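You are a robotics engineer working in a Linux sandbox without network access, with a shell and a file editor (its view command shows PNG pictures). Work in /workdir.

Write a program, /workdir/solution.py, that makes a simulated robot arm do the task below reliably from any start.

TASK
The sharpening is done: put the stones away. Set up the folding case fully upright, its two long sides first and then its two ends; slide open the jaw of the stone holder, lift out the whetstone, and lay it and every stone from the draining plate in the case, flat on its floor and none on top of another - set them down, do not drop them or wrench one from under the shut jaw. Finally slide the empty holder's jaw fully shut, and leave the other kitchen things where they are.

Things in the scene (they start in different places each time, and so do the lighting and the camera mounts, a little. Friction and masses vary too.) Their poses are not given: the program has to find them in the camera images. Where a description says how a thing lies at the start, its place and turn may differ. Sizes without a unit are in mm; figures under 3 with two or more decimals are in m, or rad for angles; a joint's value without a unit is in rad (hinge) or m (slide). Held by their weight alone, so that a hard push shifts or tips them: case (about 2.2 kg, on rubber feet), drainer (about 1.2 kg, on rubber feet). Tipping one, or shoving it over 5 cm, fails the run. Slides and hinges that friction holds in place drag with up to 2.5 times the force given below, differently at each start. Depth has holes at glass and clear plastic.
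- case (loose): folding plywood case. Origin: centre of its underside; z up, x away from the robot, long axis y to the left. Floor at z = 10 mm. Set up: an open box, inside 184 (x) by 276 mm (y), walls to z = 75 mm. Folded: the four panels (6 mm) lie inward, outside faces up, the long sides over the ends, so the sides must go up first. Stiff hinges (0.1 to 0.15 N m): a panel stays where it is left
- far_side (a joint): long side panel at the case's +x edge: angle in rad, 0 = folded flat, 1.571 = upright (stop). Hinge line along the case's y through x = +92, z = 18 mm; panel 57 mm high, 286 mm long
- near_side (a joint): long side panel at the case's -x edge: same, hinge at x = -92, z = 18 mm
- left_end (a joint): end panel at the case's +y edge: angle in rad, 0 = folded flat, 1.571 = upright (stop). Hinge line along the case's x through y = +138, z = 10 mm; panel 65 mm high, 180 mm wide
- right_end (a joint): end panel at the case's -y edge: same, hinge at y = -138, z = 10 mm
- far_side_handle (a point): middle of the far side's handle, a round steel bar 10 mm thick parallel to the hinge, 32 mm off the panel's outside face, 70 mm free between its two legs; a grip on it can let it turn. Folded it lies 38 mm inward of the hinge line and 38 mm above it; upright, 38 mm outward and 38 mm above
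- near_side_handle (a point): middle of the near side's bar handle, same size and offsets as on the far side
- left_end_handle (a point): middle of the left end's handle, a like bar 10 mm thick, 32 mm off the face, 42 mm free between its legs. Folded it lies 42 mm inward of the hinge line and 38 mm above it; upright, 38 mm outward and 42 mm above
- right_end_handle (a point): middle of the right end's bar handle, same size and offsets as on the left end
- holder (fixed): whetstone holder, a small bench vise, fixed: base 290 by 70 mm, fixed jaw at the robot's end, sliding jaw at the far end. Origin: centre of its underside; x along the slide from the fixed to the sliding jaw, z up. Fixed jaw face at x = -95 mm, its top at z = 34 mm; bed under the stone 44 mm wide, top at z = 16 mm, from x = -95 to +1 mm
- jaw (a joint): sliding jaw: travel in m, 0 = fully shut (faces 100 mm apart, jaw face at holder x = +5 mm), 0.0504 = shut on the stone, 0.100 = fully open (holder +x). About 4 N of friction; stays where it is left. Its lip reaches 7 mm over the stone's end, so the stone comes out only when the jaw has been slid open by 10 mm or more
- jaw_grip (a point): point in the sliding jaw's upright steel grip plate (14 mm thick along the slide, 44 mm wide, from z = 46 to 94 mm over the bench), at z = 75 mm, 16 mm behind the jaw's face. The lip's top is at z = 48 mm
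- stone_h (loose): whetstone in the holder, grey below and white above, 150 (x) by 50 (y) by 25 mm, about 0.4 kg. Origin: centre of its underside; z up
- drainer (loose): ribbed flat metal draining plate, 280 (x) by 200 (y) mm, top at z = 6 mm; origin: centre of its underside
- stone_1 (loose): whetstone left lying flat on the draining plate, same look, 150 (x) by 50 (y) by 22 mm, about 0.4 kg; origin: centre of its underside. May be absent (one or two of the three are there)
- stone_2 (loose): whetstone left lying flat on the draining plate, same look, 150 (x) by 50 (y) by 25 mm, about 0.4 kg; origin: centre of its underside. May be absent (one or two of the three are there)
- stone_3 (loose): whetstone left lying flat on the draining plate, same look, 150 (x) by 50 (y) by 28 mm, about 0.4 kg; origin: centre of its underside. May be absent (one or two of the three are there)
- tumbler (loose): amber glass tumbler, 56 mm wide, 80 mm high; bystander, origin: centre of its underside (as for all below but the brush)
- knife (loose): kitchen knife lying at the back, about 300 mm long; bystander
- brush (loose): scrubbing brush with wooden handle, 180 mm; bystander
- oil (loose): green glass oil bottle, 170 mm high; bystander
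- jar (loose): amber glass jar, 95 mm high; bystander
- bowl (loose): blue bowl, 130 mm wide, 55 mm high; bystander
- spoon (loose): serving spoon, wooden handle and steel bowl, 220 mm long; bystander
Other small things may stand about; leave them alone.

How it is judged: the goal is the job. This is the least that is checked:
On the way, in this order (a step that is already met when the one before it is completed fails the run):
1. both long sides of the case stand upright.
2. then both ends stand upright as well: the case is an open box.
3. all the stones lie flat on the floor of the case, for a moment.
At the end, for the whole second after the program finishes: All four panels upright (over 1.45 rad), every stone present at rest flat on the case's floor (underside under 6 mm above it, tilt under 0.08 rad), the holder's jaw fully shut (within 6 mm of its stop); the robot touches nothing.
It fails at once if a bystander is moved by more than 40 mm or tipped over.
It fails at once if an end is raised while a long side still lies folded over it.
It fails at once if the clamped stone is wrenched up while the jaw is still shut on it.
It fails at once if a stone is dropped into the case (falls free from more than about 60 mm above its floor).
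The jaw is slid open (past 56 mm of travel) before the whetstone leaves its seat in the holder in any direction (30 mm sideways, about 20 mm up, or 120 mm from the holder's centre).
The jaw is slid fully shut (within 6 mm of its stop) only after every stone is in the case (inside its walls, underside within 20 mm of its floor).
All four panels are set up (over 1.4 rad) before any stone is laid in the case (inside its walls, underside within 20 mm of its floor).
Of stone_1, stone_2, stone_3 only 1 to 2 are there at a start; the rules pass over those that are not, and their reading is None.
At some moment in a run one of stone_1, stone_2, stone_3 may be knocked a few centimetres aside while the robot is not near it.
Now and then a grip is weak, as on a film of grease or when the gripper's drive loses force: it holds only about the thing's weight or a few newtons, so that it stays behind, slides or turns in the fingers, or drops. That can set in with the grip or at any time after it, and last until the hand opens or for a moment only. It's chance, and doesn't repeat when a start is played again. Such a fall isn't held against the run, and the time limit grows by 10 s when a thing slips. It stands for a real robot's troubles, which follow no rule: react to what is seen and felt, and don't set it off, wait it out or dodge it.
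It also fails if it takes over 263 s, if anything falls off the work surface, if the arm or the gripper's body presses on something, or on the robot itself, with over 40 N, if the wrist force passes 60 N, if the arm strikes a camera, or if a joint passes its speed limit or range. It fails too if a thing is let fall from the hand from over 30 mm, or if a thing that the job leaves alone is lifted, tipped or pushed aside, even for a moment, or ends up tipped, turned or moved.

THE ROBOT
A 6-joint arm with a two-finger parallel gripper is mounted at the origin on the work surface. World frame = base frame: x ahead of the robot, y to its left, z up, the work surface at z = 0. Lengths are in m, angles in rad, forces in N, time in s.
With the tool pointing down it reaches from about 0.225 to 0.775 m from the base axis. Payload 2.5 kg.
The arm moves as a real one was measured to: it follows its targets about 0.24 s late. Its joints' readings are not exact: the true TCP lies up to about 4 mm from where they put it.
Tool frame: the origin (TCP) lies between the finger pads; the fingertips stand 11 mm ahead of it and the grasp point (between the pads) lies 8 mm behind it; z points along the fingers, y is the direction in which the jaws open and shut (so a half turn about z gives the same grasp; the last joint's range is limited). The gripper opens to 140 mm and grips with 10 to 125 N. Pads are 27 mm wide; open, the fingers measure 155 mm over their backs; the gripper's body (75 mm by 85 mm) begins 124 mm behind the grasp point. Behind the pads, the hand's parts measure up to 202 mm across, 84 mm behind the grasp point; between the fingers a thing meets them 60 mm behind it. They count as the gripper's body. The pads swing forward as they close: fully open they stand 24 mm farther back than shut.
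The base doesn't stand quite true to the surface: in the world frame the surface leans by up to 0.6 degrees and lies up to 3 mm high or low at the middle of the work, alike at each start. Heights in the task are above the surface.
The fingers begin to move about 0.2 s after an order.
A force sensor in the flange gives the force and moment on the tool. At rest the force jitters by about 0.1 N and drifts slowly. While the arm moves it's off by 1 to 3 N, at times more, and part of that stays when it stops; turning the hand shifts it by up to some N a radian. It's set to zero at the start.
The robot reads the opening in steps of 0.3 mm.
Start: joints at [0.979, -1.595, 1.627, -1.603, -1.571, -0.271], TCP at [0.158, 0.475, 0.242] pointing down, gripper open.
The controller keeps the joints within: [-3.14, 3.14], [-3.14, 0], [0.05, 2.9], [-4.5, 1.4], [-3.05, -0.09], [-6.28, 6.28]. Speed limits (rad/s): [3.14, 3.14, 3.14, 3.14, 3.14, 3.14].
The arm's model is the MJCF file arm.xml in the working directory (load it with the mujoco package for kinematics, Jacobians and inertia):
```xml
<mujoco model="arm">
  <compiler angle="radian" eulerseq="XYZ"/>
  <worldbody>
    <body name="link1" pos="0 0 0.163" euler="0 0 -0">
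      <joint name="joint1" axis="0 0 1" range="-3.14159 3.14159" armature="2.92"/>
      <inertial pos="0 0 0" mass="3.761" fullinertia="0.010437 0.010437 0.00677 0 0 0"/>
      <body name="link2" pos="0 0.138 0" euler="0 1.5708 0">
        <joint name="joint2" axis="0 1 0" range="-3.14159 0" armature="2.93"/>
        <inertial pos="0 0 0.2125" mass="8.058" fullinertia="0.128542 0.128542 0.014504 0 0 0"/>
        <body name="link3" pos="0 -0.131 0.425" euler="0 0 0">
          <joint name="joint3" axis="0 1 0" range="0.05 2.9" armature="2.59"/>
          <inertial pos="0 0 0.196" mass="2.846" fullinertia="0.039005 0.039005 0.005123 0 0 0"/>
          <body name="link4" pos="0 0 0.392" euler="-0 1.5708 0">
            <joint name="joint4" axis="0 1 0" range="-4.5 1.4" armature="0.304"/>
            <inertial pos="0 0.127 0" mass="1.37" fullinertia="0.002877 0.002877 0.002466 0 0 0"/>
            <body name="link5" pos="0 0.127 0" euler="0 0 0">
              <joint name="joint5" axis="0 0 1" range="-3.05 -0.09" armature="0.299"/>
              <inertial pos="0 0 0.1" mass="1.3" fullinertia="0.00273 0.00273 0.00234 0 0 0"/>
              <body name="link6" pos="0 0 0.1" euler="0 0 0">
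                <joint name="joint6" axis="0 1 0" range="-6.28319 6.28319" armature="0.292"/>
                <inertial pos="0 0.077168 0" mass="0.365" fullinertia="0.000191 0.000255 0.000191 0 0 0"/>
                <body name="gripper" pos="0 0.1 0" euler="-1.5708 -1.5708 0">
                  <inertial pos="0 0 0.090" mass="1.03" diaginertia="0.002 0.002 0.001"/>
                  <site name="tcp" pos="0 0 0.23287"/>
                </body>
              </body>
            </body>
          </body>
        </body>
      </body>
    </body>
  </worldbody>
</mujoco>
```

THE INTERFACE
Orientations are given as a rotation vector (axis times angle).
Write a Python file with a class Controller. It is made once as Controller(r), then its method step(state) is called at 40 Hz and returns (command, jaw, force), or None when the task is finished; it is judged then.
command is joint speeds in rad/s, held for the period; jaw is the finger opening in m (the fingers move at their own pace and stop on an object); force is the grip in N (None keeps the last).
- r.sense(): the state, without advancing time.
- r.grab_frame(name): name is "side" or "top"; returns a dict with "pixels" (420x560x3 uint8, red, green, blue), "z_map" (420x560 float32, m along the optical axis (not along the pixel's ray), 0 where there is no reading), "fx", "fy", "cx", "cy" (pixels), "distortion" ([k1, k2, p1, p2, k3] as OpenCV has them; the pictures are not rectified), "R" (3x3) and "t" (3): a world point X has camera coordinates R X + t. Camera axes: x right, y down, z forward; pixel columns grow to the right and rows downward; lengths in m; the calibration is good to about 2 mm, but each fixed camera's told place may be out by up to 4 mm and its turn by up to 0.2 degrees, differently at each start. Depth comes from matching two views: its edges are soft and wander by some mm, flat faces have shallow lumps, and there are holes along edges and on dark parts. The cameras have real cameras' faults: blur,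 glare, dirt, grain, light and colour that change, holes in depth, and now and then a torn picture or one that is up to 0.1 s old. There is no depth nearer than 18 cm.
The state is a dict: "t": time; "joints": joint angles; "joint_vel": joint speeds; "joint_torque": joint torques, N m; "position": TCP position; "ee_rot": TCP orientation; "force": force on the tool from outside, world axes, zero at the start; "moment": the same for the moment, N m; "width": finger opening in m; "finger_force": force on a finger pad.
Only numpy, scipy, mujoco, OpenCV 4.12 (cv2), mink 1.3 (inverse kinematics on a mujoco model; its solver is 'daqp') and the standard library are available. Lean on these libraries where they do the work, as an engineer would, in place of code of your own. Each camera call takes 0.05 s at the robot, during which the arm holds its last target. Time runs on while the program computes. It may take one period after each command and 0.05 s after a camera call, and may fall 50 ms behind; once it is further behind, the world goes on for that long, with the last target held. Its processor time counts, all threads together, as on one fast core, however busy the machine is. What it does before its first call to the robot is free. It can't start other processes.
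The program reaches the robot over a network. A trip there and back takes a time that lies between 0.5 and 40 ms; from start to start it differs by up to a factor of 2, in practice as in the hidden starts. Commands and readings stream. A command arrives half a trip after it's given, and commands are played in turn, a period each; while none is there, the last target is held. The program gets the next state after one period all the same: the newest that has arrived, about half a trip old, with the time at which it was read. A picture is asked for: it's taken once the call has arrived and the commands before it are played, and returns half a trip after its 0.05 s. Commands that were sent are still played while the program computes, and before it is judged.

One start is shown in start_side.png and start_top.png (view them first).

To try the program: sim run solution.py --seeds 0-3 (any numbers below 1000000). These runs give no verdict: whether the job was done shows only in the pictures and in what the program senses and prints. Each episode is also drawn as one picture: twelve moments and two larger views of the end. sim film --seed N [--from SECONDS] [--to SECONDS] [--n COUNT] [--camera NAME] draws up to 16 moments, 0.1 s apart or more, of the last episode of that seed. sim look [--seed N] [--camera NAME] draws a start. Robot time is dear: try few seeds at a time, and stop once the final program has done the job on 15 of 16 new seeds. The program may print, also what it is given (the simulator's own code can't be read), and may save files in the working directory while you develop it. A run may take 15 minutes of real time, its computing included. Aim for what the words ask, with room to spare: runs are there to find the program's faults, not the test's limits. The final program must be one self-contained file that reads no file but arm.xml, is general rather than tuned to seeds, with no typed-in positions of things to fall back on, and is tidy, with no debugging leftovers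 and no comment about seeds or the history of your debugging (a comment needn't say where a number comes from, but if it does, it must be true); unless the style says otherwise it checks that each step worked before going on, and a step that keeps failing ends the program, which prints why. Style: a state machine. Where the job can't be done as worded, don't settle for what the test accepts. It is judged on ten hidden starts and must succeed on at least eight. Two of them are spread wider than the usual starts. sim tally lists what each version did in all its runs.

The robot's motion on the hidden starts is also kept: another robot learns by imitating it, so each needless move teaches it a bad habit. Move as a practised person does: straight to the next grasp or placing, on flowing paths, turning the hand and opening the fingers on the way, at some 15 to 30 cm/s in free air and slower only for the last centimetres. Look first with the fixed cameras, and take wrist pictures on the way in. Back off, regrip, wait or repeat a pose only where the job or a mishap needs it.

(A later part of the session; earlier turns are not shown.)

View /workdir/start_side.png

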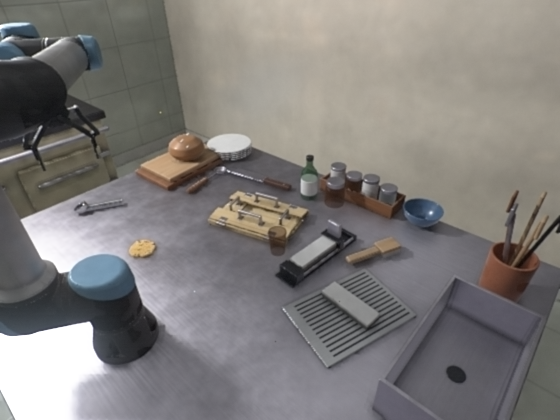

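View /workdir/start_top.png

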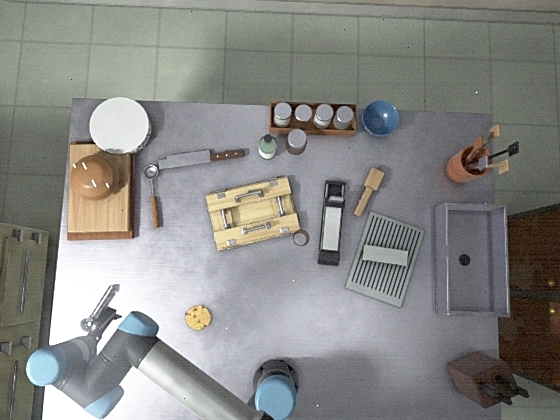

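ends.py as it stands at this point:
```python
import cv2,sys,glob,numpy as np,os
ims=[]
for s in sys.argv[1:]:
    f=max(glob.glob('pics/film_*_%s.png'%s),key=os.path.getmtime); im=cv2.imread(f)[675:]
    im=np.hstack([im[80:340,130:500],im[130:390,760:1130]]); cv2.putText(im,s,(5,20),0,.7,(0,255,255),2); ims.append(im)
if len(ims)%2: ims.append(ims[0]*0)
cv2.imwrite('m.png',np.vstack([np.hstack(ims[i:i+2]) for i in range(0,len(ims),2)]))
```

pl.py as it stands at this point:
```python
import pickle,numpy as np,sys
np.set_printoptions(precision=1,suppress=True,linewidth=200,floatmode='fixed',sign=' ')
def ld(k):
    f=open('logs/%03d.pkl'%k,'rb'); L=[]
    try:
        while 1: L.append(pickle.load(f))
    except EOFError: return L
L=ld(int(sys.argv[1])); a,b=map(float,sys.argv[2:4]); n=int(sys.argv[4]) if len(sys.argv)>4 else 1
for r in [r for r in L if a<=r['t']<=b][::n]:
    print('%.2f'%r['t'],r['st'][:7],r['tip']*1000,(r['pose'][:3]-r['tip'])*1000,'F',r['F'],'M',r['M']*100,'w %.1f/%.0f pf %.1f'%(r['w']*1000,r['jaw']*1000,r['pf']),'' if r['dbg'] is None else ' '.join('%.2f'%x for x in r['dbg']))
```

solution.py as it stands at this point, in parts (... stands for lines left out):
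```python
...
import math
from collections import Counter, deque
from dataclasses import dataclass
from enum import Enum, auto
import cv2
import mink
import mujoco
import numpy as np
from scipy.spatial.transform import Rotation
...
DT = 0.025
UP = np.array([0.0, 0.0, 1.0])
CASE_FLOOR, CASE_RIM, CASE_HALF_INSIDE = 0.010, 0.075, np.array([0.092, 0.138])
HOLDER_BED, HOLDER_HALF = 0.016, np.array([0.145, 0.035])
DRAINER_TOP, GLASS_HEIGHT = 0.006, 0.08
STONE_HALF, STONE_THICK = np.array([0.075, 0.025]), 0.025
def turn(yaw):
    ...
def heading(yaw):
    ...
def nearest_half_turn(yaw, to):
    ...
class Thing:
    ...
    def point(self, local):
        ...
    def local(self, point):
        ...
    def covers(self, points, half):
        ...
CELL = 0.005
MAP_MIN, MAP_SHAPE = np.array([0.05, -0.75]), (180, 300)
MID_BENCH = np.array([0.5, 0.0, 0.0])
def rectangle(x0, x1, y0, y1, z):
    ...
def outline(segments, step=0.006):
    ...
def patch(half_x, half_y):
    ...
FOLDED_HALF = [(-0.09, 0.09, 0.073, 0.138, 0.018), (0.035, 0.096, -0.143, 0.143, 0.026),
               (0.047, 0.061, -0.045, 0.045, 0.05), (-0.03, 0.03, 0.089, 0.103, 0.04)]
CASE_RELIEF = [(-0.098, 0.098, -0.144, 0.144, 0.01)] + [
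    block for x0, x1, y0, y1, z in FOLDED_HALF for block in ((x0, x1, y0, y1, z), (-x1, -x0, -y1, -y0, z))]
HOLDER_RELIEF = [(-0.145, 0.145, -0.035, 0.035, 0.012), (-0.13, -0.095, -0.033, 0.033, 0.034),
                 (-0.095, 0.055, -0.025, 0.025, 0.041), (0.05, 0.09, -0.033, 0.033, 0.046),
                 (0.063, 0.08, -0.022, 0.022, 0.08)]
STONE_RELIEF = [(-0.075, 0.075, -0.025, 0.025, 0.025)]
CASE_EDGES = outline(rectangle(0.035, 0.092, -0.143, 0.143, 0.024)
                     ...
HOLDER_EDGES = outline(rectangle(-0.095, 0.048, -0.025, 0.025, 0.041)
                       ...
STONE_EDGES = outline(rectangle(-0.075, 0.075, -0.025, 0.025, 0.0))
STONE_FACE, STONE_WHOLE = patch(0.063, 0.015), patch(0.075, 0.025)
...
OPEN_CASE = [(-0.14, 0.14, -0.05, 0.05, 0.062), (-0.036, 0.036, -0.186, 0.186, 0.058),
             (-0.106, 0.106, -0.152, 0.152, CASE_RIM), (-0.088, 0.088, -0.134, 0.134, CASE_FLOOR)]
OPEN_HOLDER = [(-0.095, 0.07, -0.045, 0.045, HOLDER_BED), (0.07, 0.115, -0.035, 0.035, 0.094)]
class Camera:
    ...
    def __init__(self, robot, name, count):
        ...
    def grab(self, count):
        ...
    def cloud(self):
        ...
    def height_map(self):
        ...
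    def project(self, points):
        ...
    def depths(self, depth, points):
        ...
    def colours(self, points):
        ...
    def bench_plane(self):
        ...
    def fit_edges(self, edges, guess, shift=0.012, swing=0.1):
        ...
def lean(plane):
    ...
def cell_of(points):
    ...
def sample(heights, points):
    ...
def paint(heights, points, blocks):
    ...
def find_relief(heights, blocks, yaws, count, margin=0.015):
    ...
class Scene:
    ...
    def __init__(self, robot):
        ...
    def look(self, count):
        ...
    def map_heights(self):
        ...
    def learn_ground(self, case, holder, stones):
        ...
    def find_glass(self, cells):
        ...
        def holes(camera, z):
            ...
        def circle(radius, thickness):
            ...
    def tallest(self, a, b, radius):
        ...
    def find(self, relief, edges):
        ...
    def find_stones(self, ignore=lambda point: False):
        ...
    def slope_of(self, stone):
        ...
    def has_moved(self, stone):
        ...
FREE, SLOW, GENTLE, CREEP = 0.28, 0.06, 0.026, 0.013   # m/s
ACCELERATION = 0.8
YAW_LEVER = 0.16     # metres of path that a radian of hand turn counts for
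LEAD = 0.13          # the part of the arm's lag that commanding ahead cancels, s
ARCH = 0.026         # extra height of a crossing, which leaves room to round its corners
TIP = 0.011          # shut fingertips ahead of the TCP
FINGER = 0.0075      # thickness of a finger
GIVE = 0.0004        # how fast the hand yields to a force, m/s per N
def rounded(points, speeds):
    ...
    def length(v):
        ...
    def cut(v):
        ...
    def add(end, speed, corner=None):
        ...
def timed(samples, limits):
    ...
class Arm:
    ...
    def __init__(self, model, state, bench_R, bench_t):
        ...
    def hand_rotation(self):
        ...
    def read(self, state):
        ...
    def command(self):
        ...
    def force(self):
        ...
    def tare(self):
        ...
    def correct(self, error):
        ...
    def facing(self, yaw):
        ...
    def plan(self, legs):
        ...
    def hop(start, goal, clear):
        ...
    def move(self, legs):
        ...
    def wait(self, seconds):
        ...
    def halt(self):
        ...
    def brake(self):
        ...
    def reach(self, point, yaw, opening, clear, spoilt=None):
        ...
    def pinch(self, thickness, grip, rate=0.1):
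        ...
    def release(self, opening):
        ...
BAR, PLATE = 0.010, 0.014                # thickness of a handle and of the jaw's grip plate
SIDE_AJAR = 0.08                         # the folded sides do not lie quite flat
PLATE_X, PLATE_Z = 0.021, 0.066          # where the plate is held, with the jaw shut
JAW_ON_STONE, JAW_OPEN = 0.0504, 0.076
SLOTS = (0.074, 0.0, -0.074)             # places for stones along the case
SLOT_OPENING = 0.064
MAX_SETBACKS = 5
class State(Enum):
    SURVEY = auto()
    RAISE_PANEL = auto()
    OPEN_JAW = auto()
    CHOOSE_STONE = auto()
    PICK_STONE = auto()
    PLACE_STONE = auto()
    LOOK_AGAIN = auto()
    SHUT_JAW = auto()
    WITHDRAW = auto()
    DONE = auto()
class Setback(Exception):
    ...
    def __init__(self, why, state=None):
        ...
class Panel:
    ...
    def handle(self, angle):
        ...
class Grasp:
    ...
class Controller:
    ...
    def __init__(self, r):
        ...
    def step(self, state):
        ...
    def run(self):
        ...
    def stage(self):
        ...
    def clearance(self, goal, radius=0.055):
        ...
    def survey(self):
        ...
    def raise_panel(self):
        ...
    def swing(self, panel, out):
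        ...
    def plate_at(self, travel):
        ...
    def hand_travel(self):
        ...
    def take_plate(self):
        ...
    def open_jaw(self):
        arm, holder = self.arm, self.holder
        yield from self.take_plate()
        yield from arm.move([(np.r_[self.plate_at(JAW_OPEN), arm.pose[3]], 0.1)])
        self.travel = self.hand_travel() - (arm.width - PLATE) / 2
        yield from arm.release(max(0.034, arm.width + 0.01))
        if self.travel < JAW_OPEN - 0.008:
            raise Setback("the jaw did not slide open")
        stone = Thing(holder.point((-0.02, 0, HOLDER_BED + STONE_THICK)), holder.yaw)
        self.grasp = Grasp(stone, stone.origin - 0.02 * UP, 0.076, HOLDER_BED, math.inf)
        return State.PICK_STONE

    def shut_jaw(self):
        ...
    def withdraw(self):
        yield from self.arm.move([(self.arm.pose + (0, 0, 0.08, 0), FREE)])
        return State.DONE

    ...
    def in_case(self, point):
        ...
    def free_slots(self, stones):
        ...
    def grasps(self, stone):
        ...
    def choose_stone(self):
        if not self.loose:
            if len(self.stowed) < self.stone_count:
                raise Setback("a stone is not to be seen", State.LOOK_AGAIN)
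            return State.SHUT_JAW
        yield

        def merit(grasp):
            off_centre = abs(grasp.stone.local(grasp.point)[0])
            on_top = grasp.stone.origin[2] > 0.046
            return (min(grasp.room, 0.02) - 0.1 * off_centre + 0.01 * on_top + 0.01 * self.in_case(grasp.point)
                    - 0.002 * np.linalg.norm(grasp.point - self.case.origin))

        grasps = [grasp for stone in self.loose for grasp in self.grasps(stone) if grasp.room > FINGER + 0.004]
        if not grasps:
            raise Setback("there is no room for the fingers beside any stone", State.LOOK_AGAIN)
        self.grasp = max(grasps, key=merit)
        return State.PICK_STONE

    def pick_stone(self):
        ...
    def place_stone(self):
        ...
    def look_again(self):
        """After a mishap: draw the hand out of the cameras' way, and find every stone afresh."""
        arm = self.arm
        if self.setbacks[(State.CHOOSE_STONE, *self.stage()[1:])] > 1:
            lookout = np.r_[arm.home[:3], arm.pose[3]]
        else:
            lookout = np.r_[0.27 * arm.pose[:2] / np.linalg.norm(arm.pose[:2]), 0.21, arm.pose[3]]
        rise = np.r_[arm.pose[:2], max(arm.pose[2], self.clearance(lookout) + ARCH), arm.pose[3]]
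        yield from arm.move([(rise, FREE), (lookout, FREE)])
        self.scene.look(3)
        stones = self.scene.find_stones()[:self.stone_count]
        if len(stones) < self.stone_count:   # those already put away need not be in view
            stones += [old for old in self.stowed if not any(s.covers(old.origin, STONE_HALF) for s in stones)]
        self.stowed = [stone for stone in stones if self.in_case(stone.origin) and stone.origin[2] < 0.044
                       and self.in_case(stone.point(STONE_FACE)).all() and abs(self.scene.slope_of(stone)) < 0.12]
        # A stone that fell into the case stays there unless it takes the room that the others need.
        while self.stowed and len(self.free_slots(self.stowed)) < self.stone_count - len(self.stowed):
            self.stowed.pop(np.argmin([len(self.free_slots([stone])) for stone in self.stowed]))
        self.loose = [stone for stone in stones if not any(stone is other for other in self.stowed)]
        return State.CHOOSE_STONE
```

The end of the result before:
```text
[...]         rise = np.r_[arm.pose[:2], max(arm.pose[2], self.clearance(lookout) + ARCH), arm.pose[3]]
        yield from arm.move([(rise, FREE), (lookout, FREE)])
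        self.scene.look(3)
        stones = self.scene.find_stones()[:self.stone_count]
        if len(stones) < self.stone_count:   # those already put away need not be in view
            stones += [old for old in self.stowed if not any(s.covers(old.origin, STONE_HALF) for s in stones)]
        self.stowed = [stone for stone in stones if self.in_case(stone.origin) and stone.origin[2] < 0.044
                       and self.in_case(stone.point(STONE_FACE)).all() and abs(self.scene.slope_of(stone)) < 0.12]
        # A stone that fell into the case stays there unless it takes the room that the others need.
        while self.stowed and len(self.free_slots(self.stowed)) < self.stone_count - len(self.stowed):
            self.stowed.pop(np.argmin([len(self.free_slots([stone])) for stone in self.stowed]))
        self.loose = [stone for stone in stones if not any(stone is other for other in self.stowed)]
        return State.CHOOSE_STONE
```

```bash
cd /workdir; python - <<'E'
s=open('solution.py').read()
s=s.replace('''        self.travel = self.hand_travel() - (arm.width - PLATE) / 2
        yield from arm.release(max(0.034, arm.width + 0.01))
''','''        prised = max(arm.width - PLATE, 0.0) / 2
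        yield from arm.release(max(0.034, arm.width + 0.01))
        self.travel = self.hand_travel() - prised
''')
s=s.replace('''        stones = self.scene.find_stones()[:self.stone_count]
        if len(stones) < self.stone_count:   # those already put away need not be in view
            stones += [old for old in self.stowed if not any(s.covers(old.origin, STONE_HALF) for s in stones)]
''','''        seen = self.scene.find_stones()
        hidden = [old for old in self.stowed if not any(stone.covers(old.origin, STONE_HALF) for stone in seen)]
        stones = (seen + hidden)[:self.stone_count]
''')
s=s.replace('''FREE)])
        return State.DONE''','''FREE)])
        print(f"Done: the case is up, {len(self.stowed)} stones lie in it and the jaw is shut.")
        return State.DONE''')
s=s.replace('"a stone is not to be seen"','"a stone is out of sight or not lying flat"')
open('solution.py','w').write(s)
E
sim run solution.py --seeds 1000-1007 | grep -v -e drawn -e printed | sed 's/peaks.*{/{/'; python ends.py $(seq 1000 1007)
```

View /workdir/m.png

```text
seed 1000: ran (51.08 s, 1.0 s of it while the program computed)
  {'wrist_N': 26.81, 'joint_speed': 0.49}
    PLACE_STONE: the stone stayed behind
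    Done: the case is up, 2 stones lie in it and the jaw is shut.
seed 1001: ran (47.79 s, 1.09 s of it while the program computed)
  {'wrist_N': 22.93, 'joint_speed': 0.5}
    Done: the case is up, 2 stones lie in it and the jaw is shut.
seed 1002: ran (49.84 s, 1.01 s of it while the program computed)
  {'wrist_N': 27.0, 'joint_speed': 0.53}
    PLACE_STONE: the stone stayed behind
    Done: the case is up, 2 stones lie in it and the jaw is shut.
seed 1003: ran (47.48 s, 1.07 s of it while the program computed)
  {'wrist_N': 19.92, 'joint_speed': 0.54}
    Done: the case is up, 2 stones lie in it and the jaw is shut.
seed 1004: ran (48.4 s, 1.08 s of it while the program computed)
  {'wrist_N': 24.09, 'joint_speed': 0.49}
    Done: the case is up, 2 stones lie in it and the jaw is shut.
seed 1005: ran (47.28 s, 0.97 s of it while the program computed)
  {'wrist_N': 23.01, 'joint_speed': 0.54}
    Done: the case is up, 2 stones lie in it and the jaw is shut.
seed 1006: ran (61.96 s, 1.2 s of it while the program computed)
  {'wrist_N': 23.71, 'joint_speed': 0.49}
    PICK_STONE: the stone is not where it was seen
    Done: the case is up, 3 stones lie in it and the jaw is shut.
seed 1007: ran (57.12 s, 1.13 s of it while the program computed)
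  {'wrist_N': 32.67, 'joint_speed': 0.54}
    Done: the case is up, 3 stones lie in it and the jaw is shut.
8 run
```

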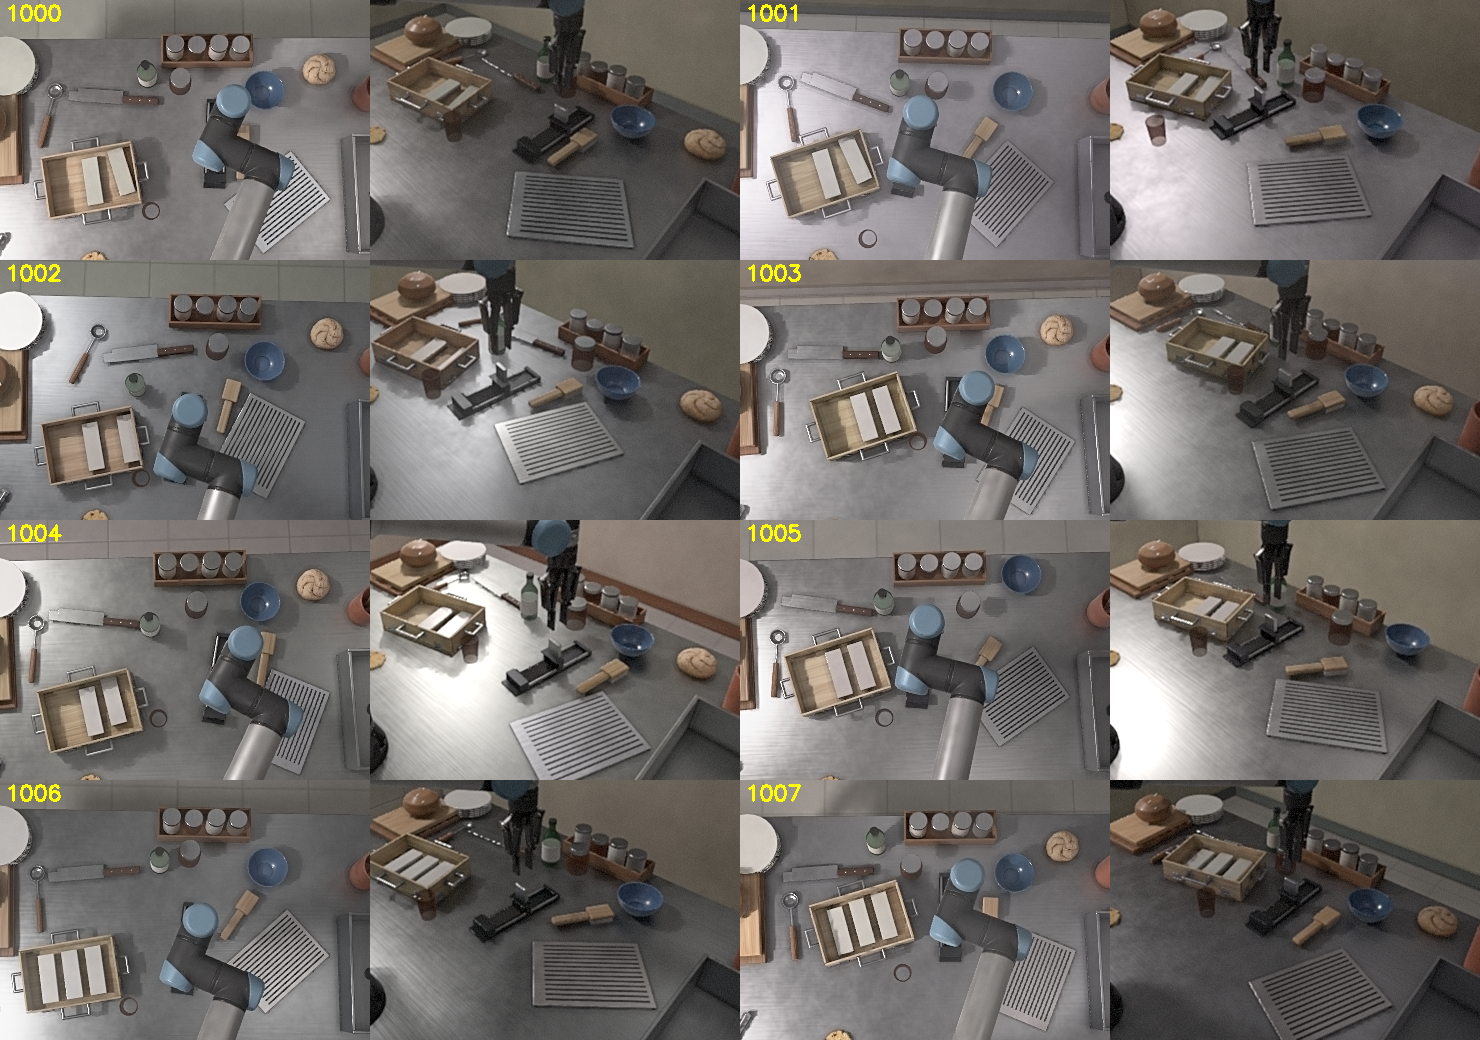

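```bash
cd /workdir; sim film --seed 1002 --from 40.5 --to 44.5 --n 16 --camera side; sim film --seed 1006 --from 28 --to 46 --n 12 --camera side; ls -t pics | head -3
```

```text
picture: /workdir/pics/part_0_1002.png
picture: /workdir/pics/part_1_1006.png
part_1_1006.png
part_0_1002.png
film_122_1007.png
```

View /workdir/pics/part_0_1002.png

View /workdir/pics/part_1_1006.png

```bash
cd /workdir; python pl.py 1 39.4 41.6 2 | cut -c1-200
```

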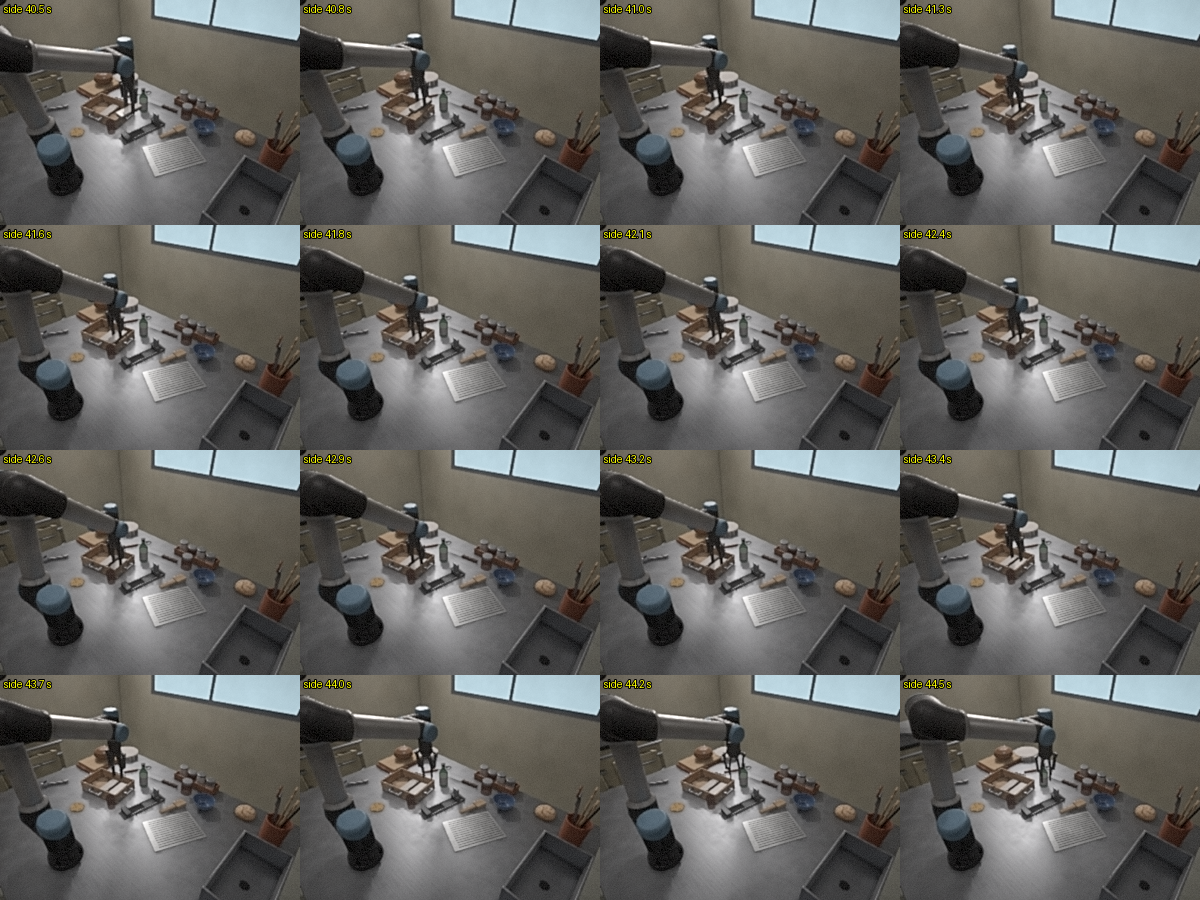

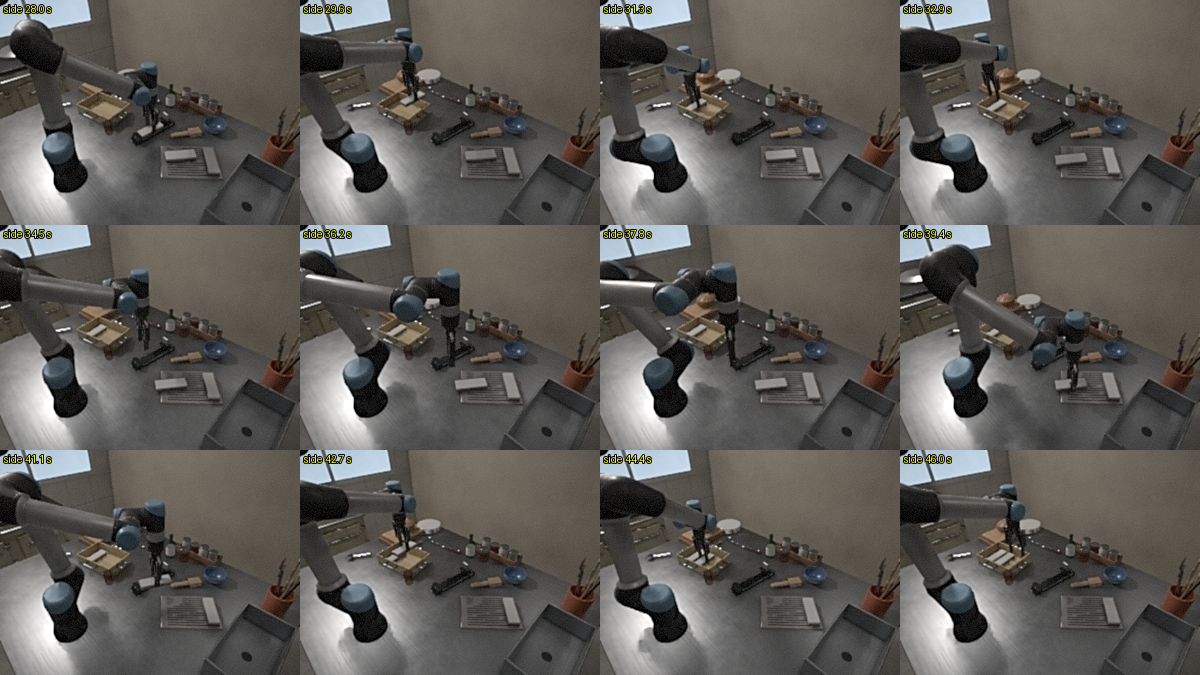

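```text
39.42 PLACE_S [ 515.3  143.6   18.9] [ 0.3  0.0 -1.4] F [ 0.3 -0.2  1.1] M [-41.6  35.4  -7.9] w 49.6/0 pf 18.0 
39.47 PLACE_S [ 515.3  143.6   18.3] [ 0.4  0.0 -1.4] F [-0.1  0.1  1.1] M [-41.7  34.8  -8.4] w 49.6/0 pf 18.0 
39.52 PLACE_S [ 515.3  143.6   17.7] [ 0.3  0.0 -1.5] F [-0.3  0.4  0.8] M [-38.7  36.4 -10.1] w 49.6/0 pf 18.0 
39.57 PLACE_S [ 515.4  143.6   17.3] [-0.1  0.0  0.1] F [-5.7  0.2 17.4] M [-53.5 236.2  -3.2] w 49.6/64 pf 19.2 
39.91 SHUT_JA [ 515.3  143.6   17.4] [ 0.0  0.0  0.0] F [ 4.4  0.3 -9.1] M [-39.6  36.8  -8.1] w 63.8/64 pf 0.0 
39.96 SHUT_JA [ 515.3  143.6   17.4] [ 0.0  0.0  0.4] F [ 1.7  0.4 -4.5] M [-40.1  35.3  -9.4] w 64.1/64 pf 0.0 
40.01 SHUT_JA [ 515.3  143.6   17.4] [ 0.0  0.0  2.0] F [-0.1 -0.1 -0.1] M [-38.5  36.3  -9.1] w 64.1/64 pf 0.0 
40.06 SHUT_JA [ 515.3  143.6   17.5] [ 0.1  0.1  5.3] F [-0.2  0.0 -0.4] M [-38.4  38.0 -10.2] w 64.1/64 pf 0.0 
40.11 SHUT_JA [ 515.2  143.6   18.2] [  0.1   0.1  10.1] F [-0.1 -0.4 -0.3] M [-40.4  37.5  -9.8] w 64.1/64 pf 0.0 
40.16 SHUT_JA [ 515.1  143.5   20.1] [  0.2   0.1  15.7] F [ 0.1  0.0 -0.4] M [-41.2  35.8  -8.9] w 64.1/64 pf 0.0 
40.21 SHUT_JA [ 515.0  143.6   23.8] [  0.3   0.1  21.5] F [ 0.4 -0.4  0.1] M [-41.5  35.1 -10.3] w 64.1/64 pf 0.0 
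40.26 SHUT_JA [ 515.0  143.6   29.5] [  0.3   0.1  27.3] F [-0.4  0.6  0.5] M [-40.6  34.8  -7.7] w 64.1/64 pf 0.0 
40.31 SHUT_JA [ 515.0  143.6   37.2] [  0.3   0.0  32.2] F [ 0.3  0.3 -1.0] M [-40.0  35.5 -10.1] w 64.1/64 pf 0.0 
40.36 SHUT_JA [ 515.0  143.6   47.0] [  0.3   0.1  34.5] F [ 0.3 -0.6  0.2] M [-40.8  34.3  -9.2] w 64.1/64 pf 0.0 
40.41 SHUT_JA [ 515.1  143.6   58.7] [  0.2   0.0  32.9] F [-0.6  0.3  0.6] M [-39.5  36.1  -9.5] w 64.1/64 pf 0.0 
40.46 SHUT_JA [ 515.3  143.6   71.1] [ 0.4 -0.3 28.7] F [ 1.2  0.6  0.0] M [-39.6  35.4  -9.6] w 64.1/42 pf 0.0 
40.51 SHUT_JA [ 515.5  143.6   82.8] [ 1.7 -1.9 23.6] F [ 0.1 -1.0  0.5] M [-41.3  38.0  -8.9] w 64.1/42 pf 0.0 
40.56 SHUT_JA [ 515.6  143.5   92.9] [ 4.7 -5.2 19.1] F [-1.0  0.7 -0.1] M [-36.6  39.5  -7.8] w 64.1/42 pf 0.0 
40.61 SHUT_JA [ 516.3  142.8  101.2] [ 8.9 -9.7 15.1] F [-0.9  0.5 -0.6] M [-30.8  45.0  -9.6] w 64.1/42 pf 0.0 
40.66 SHUT_JA [ 518.1  140.9  108.1] [ 13.5 -14.6  11.4] F [ 0.5 -0.6 -0.2] M [-28.5  48.2  -8.2] w 64.1/42 pf 0.0 
40.71 SHUT_JA [ 521.5  137.3  113.5] [ 17.5 -19.0   7.7] F [-0.2 -0.4  0.4] M [-27.6  51.0  -9.8] w 58.1/42 pf 0.0 
40.76 SHUT_JA [ 526.5  131.9  117.6] [ 20.3 -22.0   4.2] F [ 0.3  0.9  0.2] M [-27.4  48.4  -9.7] w 45.9/42 pf 0.0 
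40.81 SHUT_JA [ 533.0  125.1  120.5] [ 21.6 -23.5   1.5] F [ 0.0 -0.6  0.0] M [-33.5  43.1 -10.3] w 42.2/42 pf 0.0 
40.86 SHUT_JA [ 540.4  117.2  122.2] [ 22.1 -24.0  -0.2] F [ 0.2 -0.4  0.1] M [-40.1  39.1 -11.6] w 41.9/42 pf 0.0 
40.91 SHUT_JA [ 548.1  108.7  122.7] [ 22.2 -24.0  -0.7] F [ 1.3 -0.5 -0.9] M [-46.2  35.0 -11.6] w 41.9/42 pf 0.0 
40.96 SHUT_JA [ 556.0  100.2  122.7] [ 22.2 -23.8  -0.7] F [ 0.6 -1.4 -0.2] M [-46.5  32.8 -12.2] w 41.9/42 pf 0.0 
41.01 SHUT_JA [ 563.9   91.7  122.6] [ 22.1 -23.7  -0.6] F [ 0.3  0.6  0.0] M [-48.8  32.8 -11.4] w 41.9/42 pf 0.0 
41.06 SHUT_JA [ 571.8   83.2  122.5] [ 22.0 -23.5  -0.5] F [-0.4 -0.7 -0.1] M [-48.1  30.0 -13.3] w 41.9/42 pf 0.0 
41.11 SHUT_JA [ 579.7   74.6  122.3] [ 21.9 -23.4  -0.3] F [ 0.0 -0.2  0.1] M [-50.2  29.1 -12.3] w 41.9/42 pf 0.0 
41.16 SHUT_JA [ 587.6   66.2  122.2] [ 21.9 -23.3  -0.2] F [ 0.8 -0.7 -0.4] M [-52.2  28.9 -12.4] w 41.9/42 pf 0.0 
41.21 SHUT_JA [ 595.4   57.8  122.1] [ 21.9 -23.3  -0.1] F [ 0.2  0.0  0.1] M [-54.3  25.6 -11.1] w 41.9/42 pf 0.0 
41.26 SHUT_JA [ 603.3   49.3  122.1] [ 21.8 -23.3  -0.1] F [ 1.3 -0.2 -0.1] M [-54.2  27.0 -12.7] w 41.9/42 pf 0.0 
41.31 SHUT_JA [ 611.2   40.9  122.0] [ 21.8 -23.2  -0.0] F [ 0.9  0.6 -0.2] M [-56.1  25.9 -12.6] w 41.9/42 pf 0.0 
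41.36 SHUT_JA [ 619.0   32.5  122.0] [ 21.8 -23.2  -0.0] F [-1.0 -0.8  0.0] M [-55.4  24.3 -14.5] w 41.9/42 pf 0.0 
41.41 SHUT_JA [ 626.8   24.1  121.9] [ 21.8 -23.2   0.1] F [ 0.7 -0.1 -0.9] M [-54.2  21.6 -14.4] w 41.9/42 pf 0.0 
41.46 SHUT_JA [ 634.7   15.7  122.0] [ 21.8 -23.2   0.0] F [ 0.5 -0.8 -1.0] M [-57.3  20.5 -16.0] w 41.9/42 pf 0.0 
41.51 SHUT_JA [ 642.5    7.3  122.0] [ 21.8 -23.2   0.0] F [-0.8 -0.5  1.0] M [-58.1  20.8 -16.6] w 41.9/42 pf 0.0 
41.56 SHUT_JA [650.3  -1.1 122.0] [ 21.8 -23.2   0.0] F [ 0.3 -0.8  0.9] M [-58.6  16.4 -14.7] w 41.9/42 pf 0.0
```

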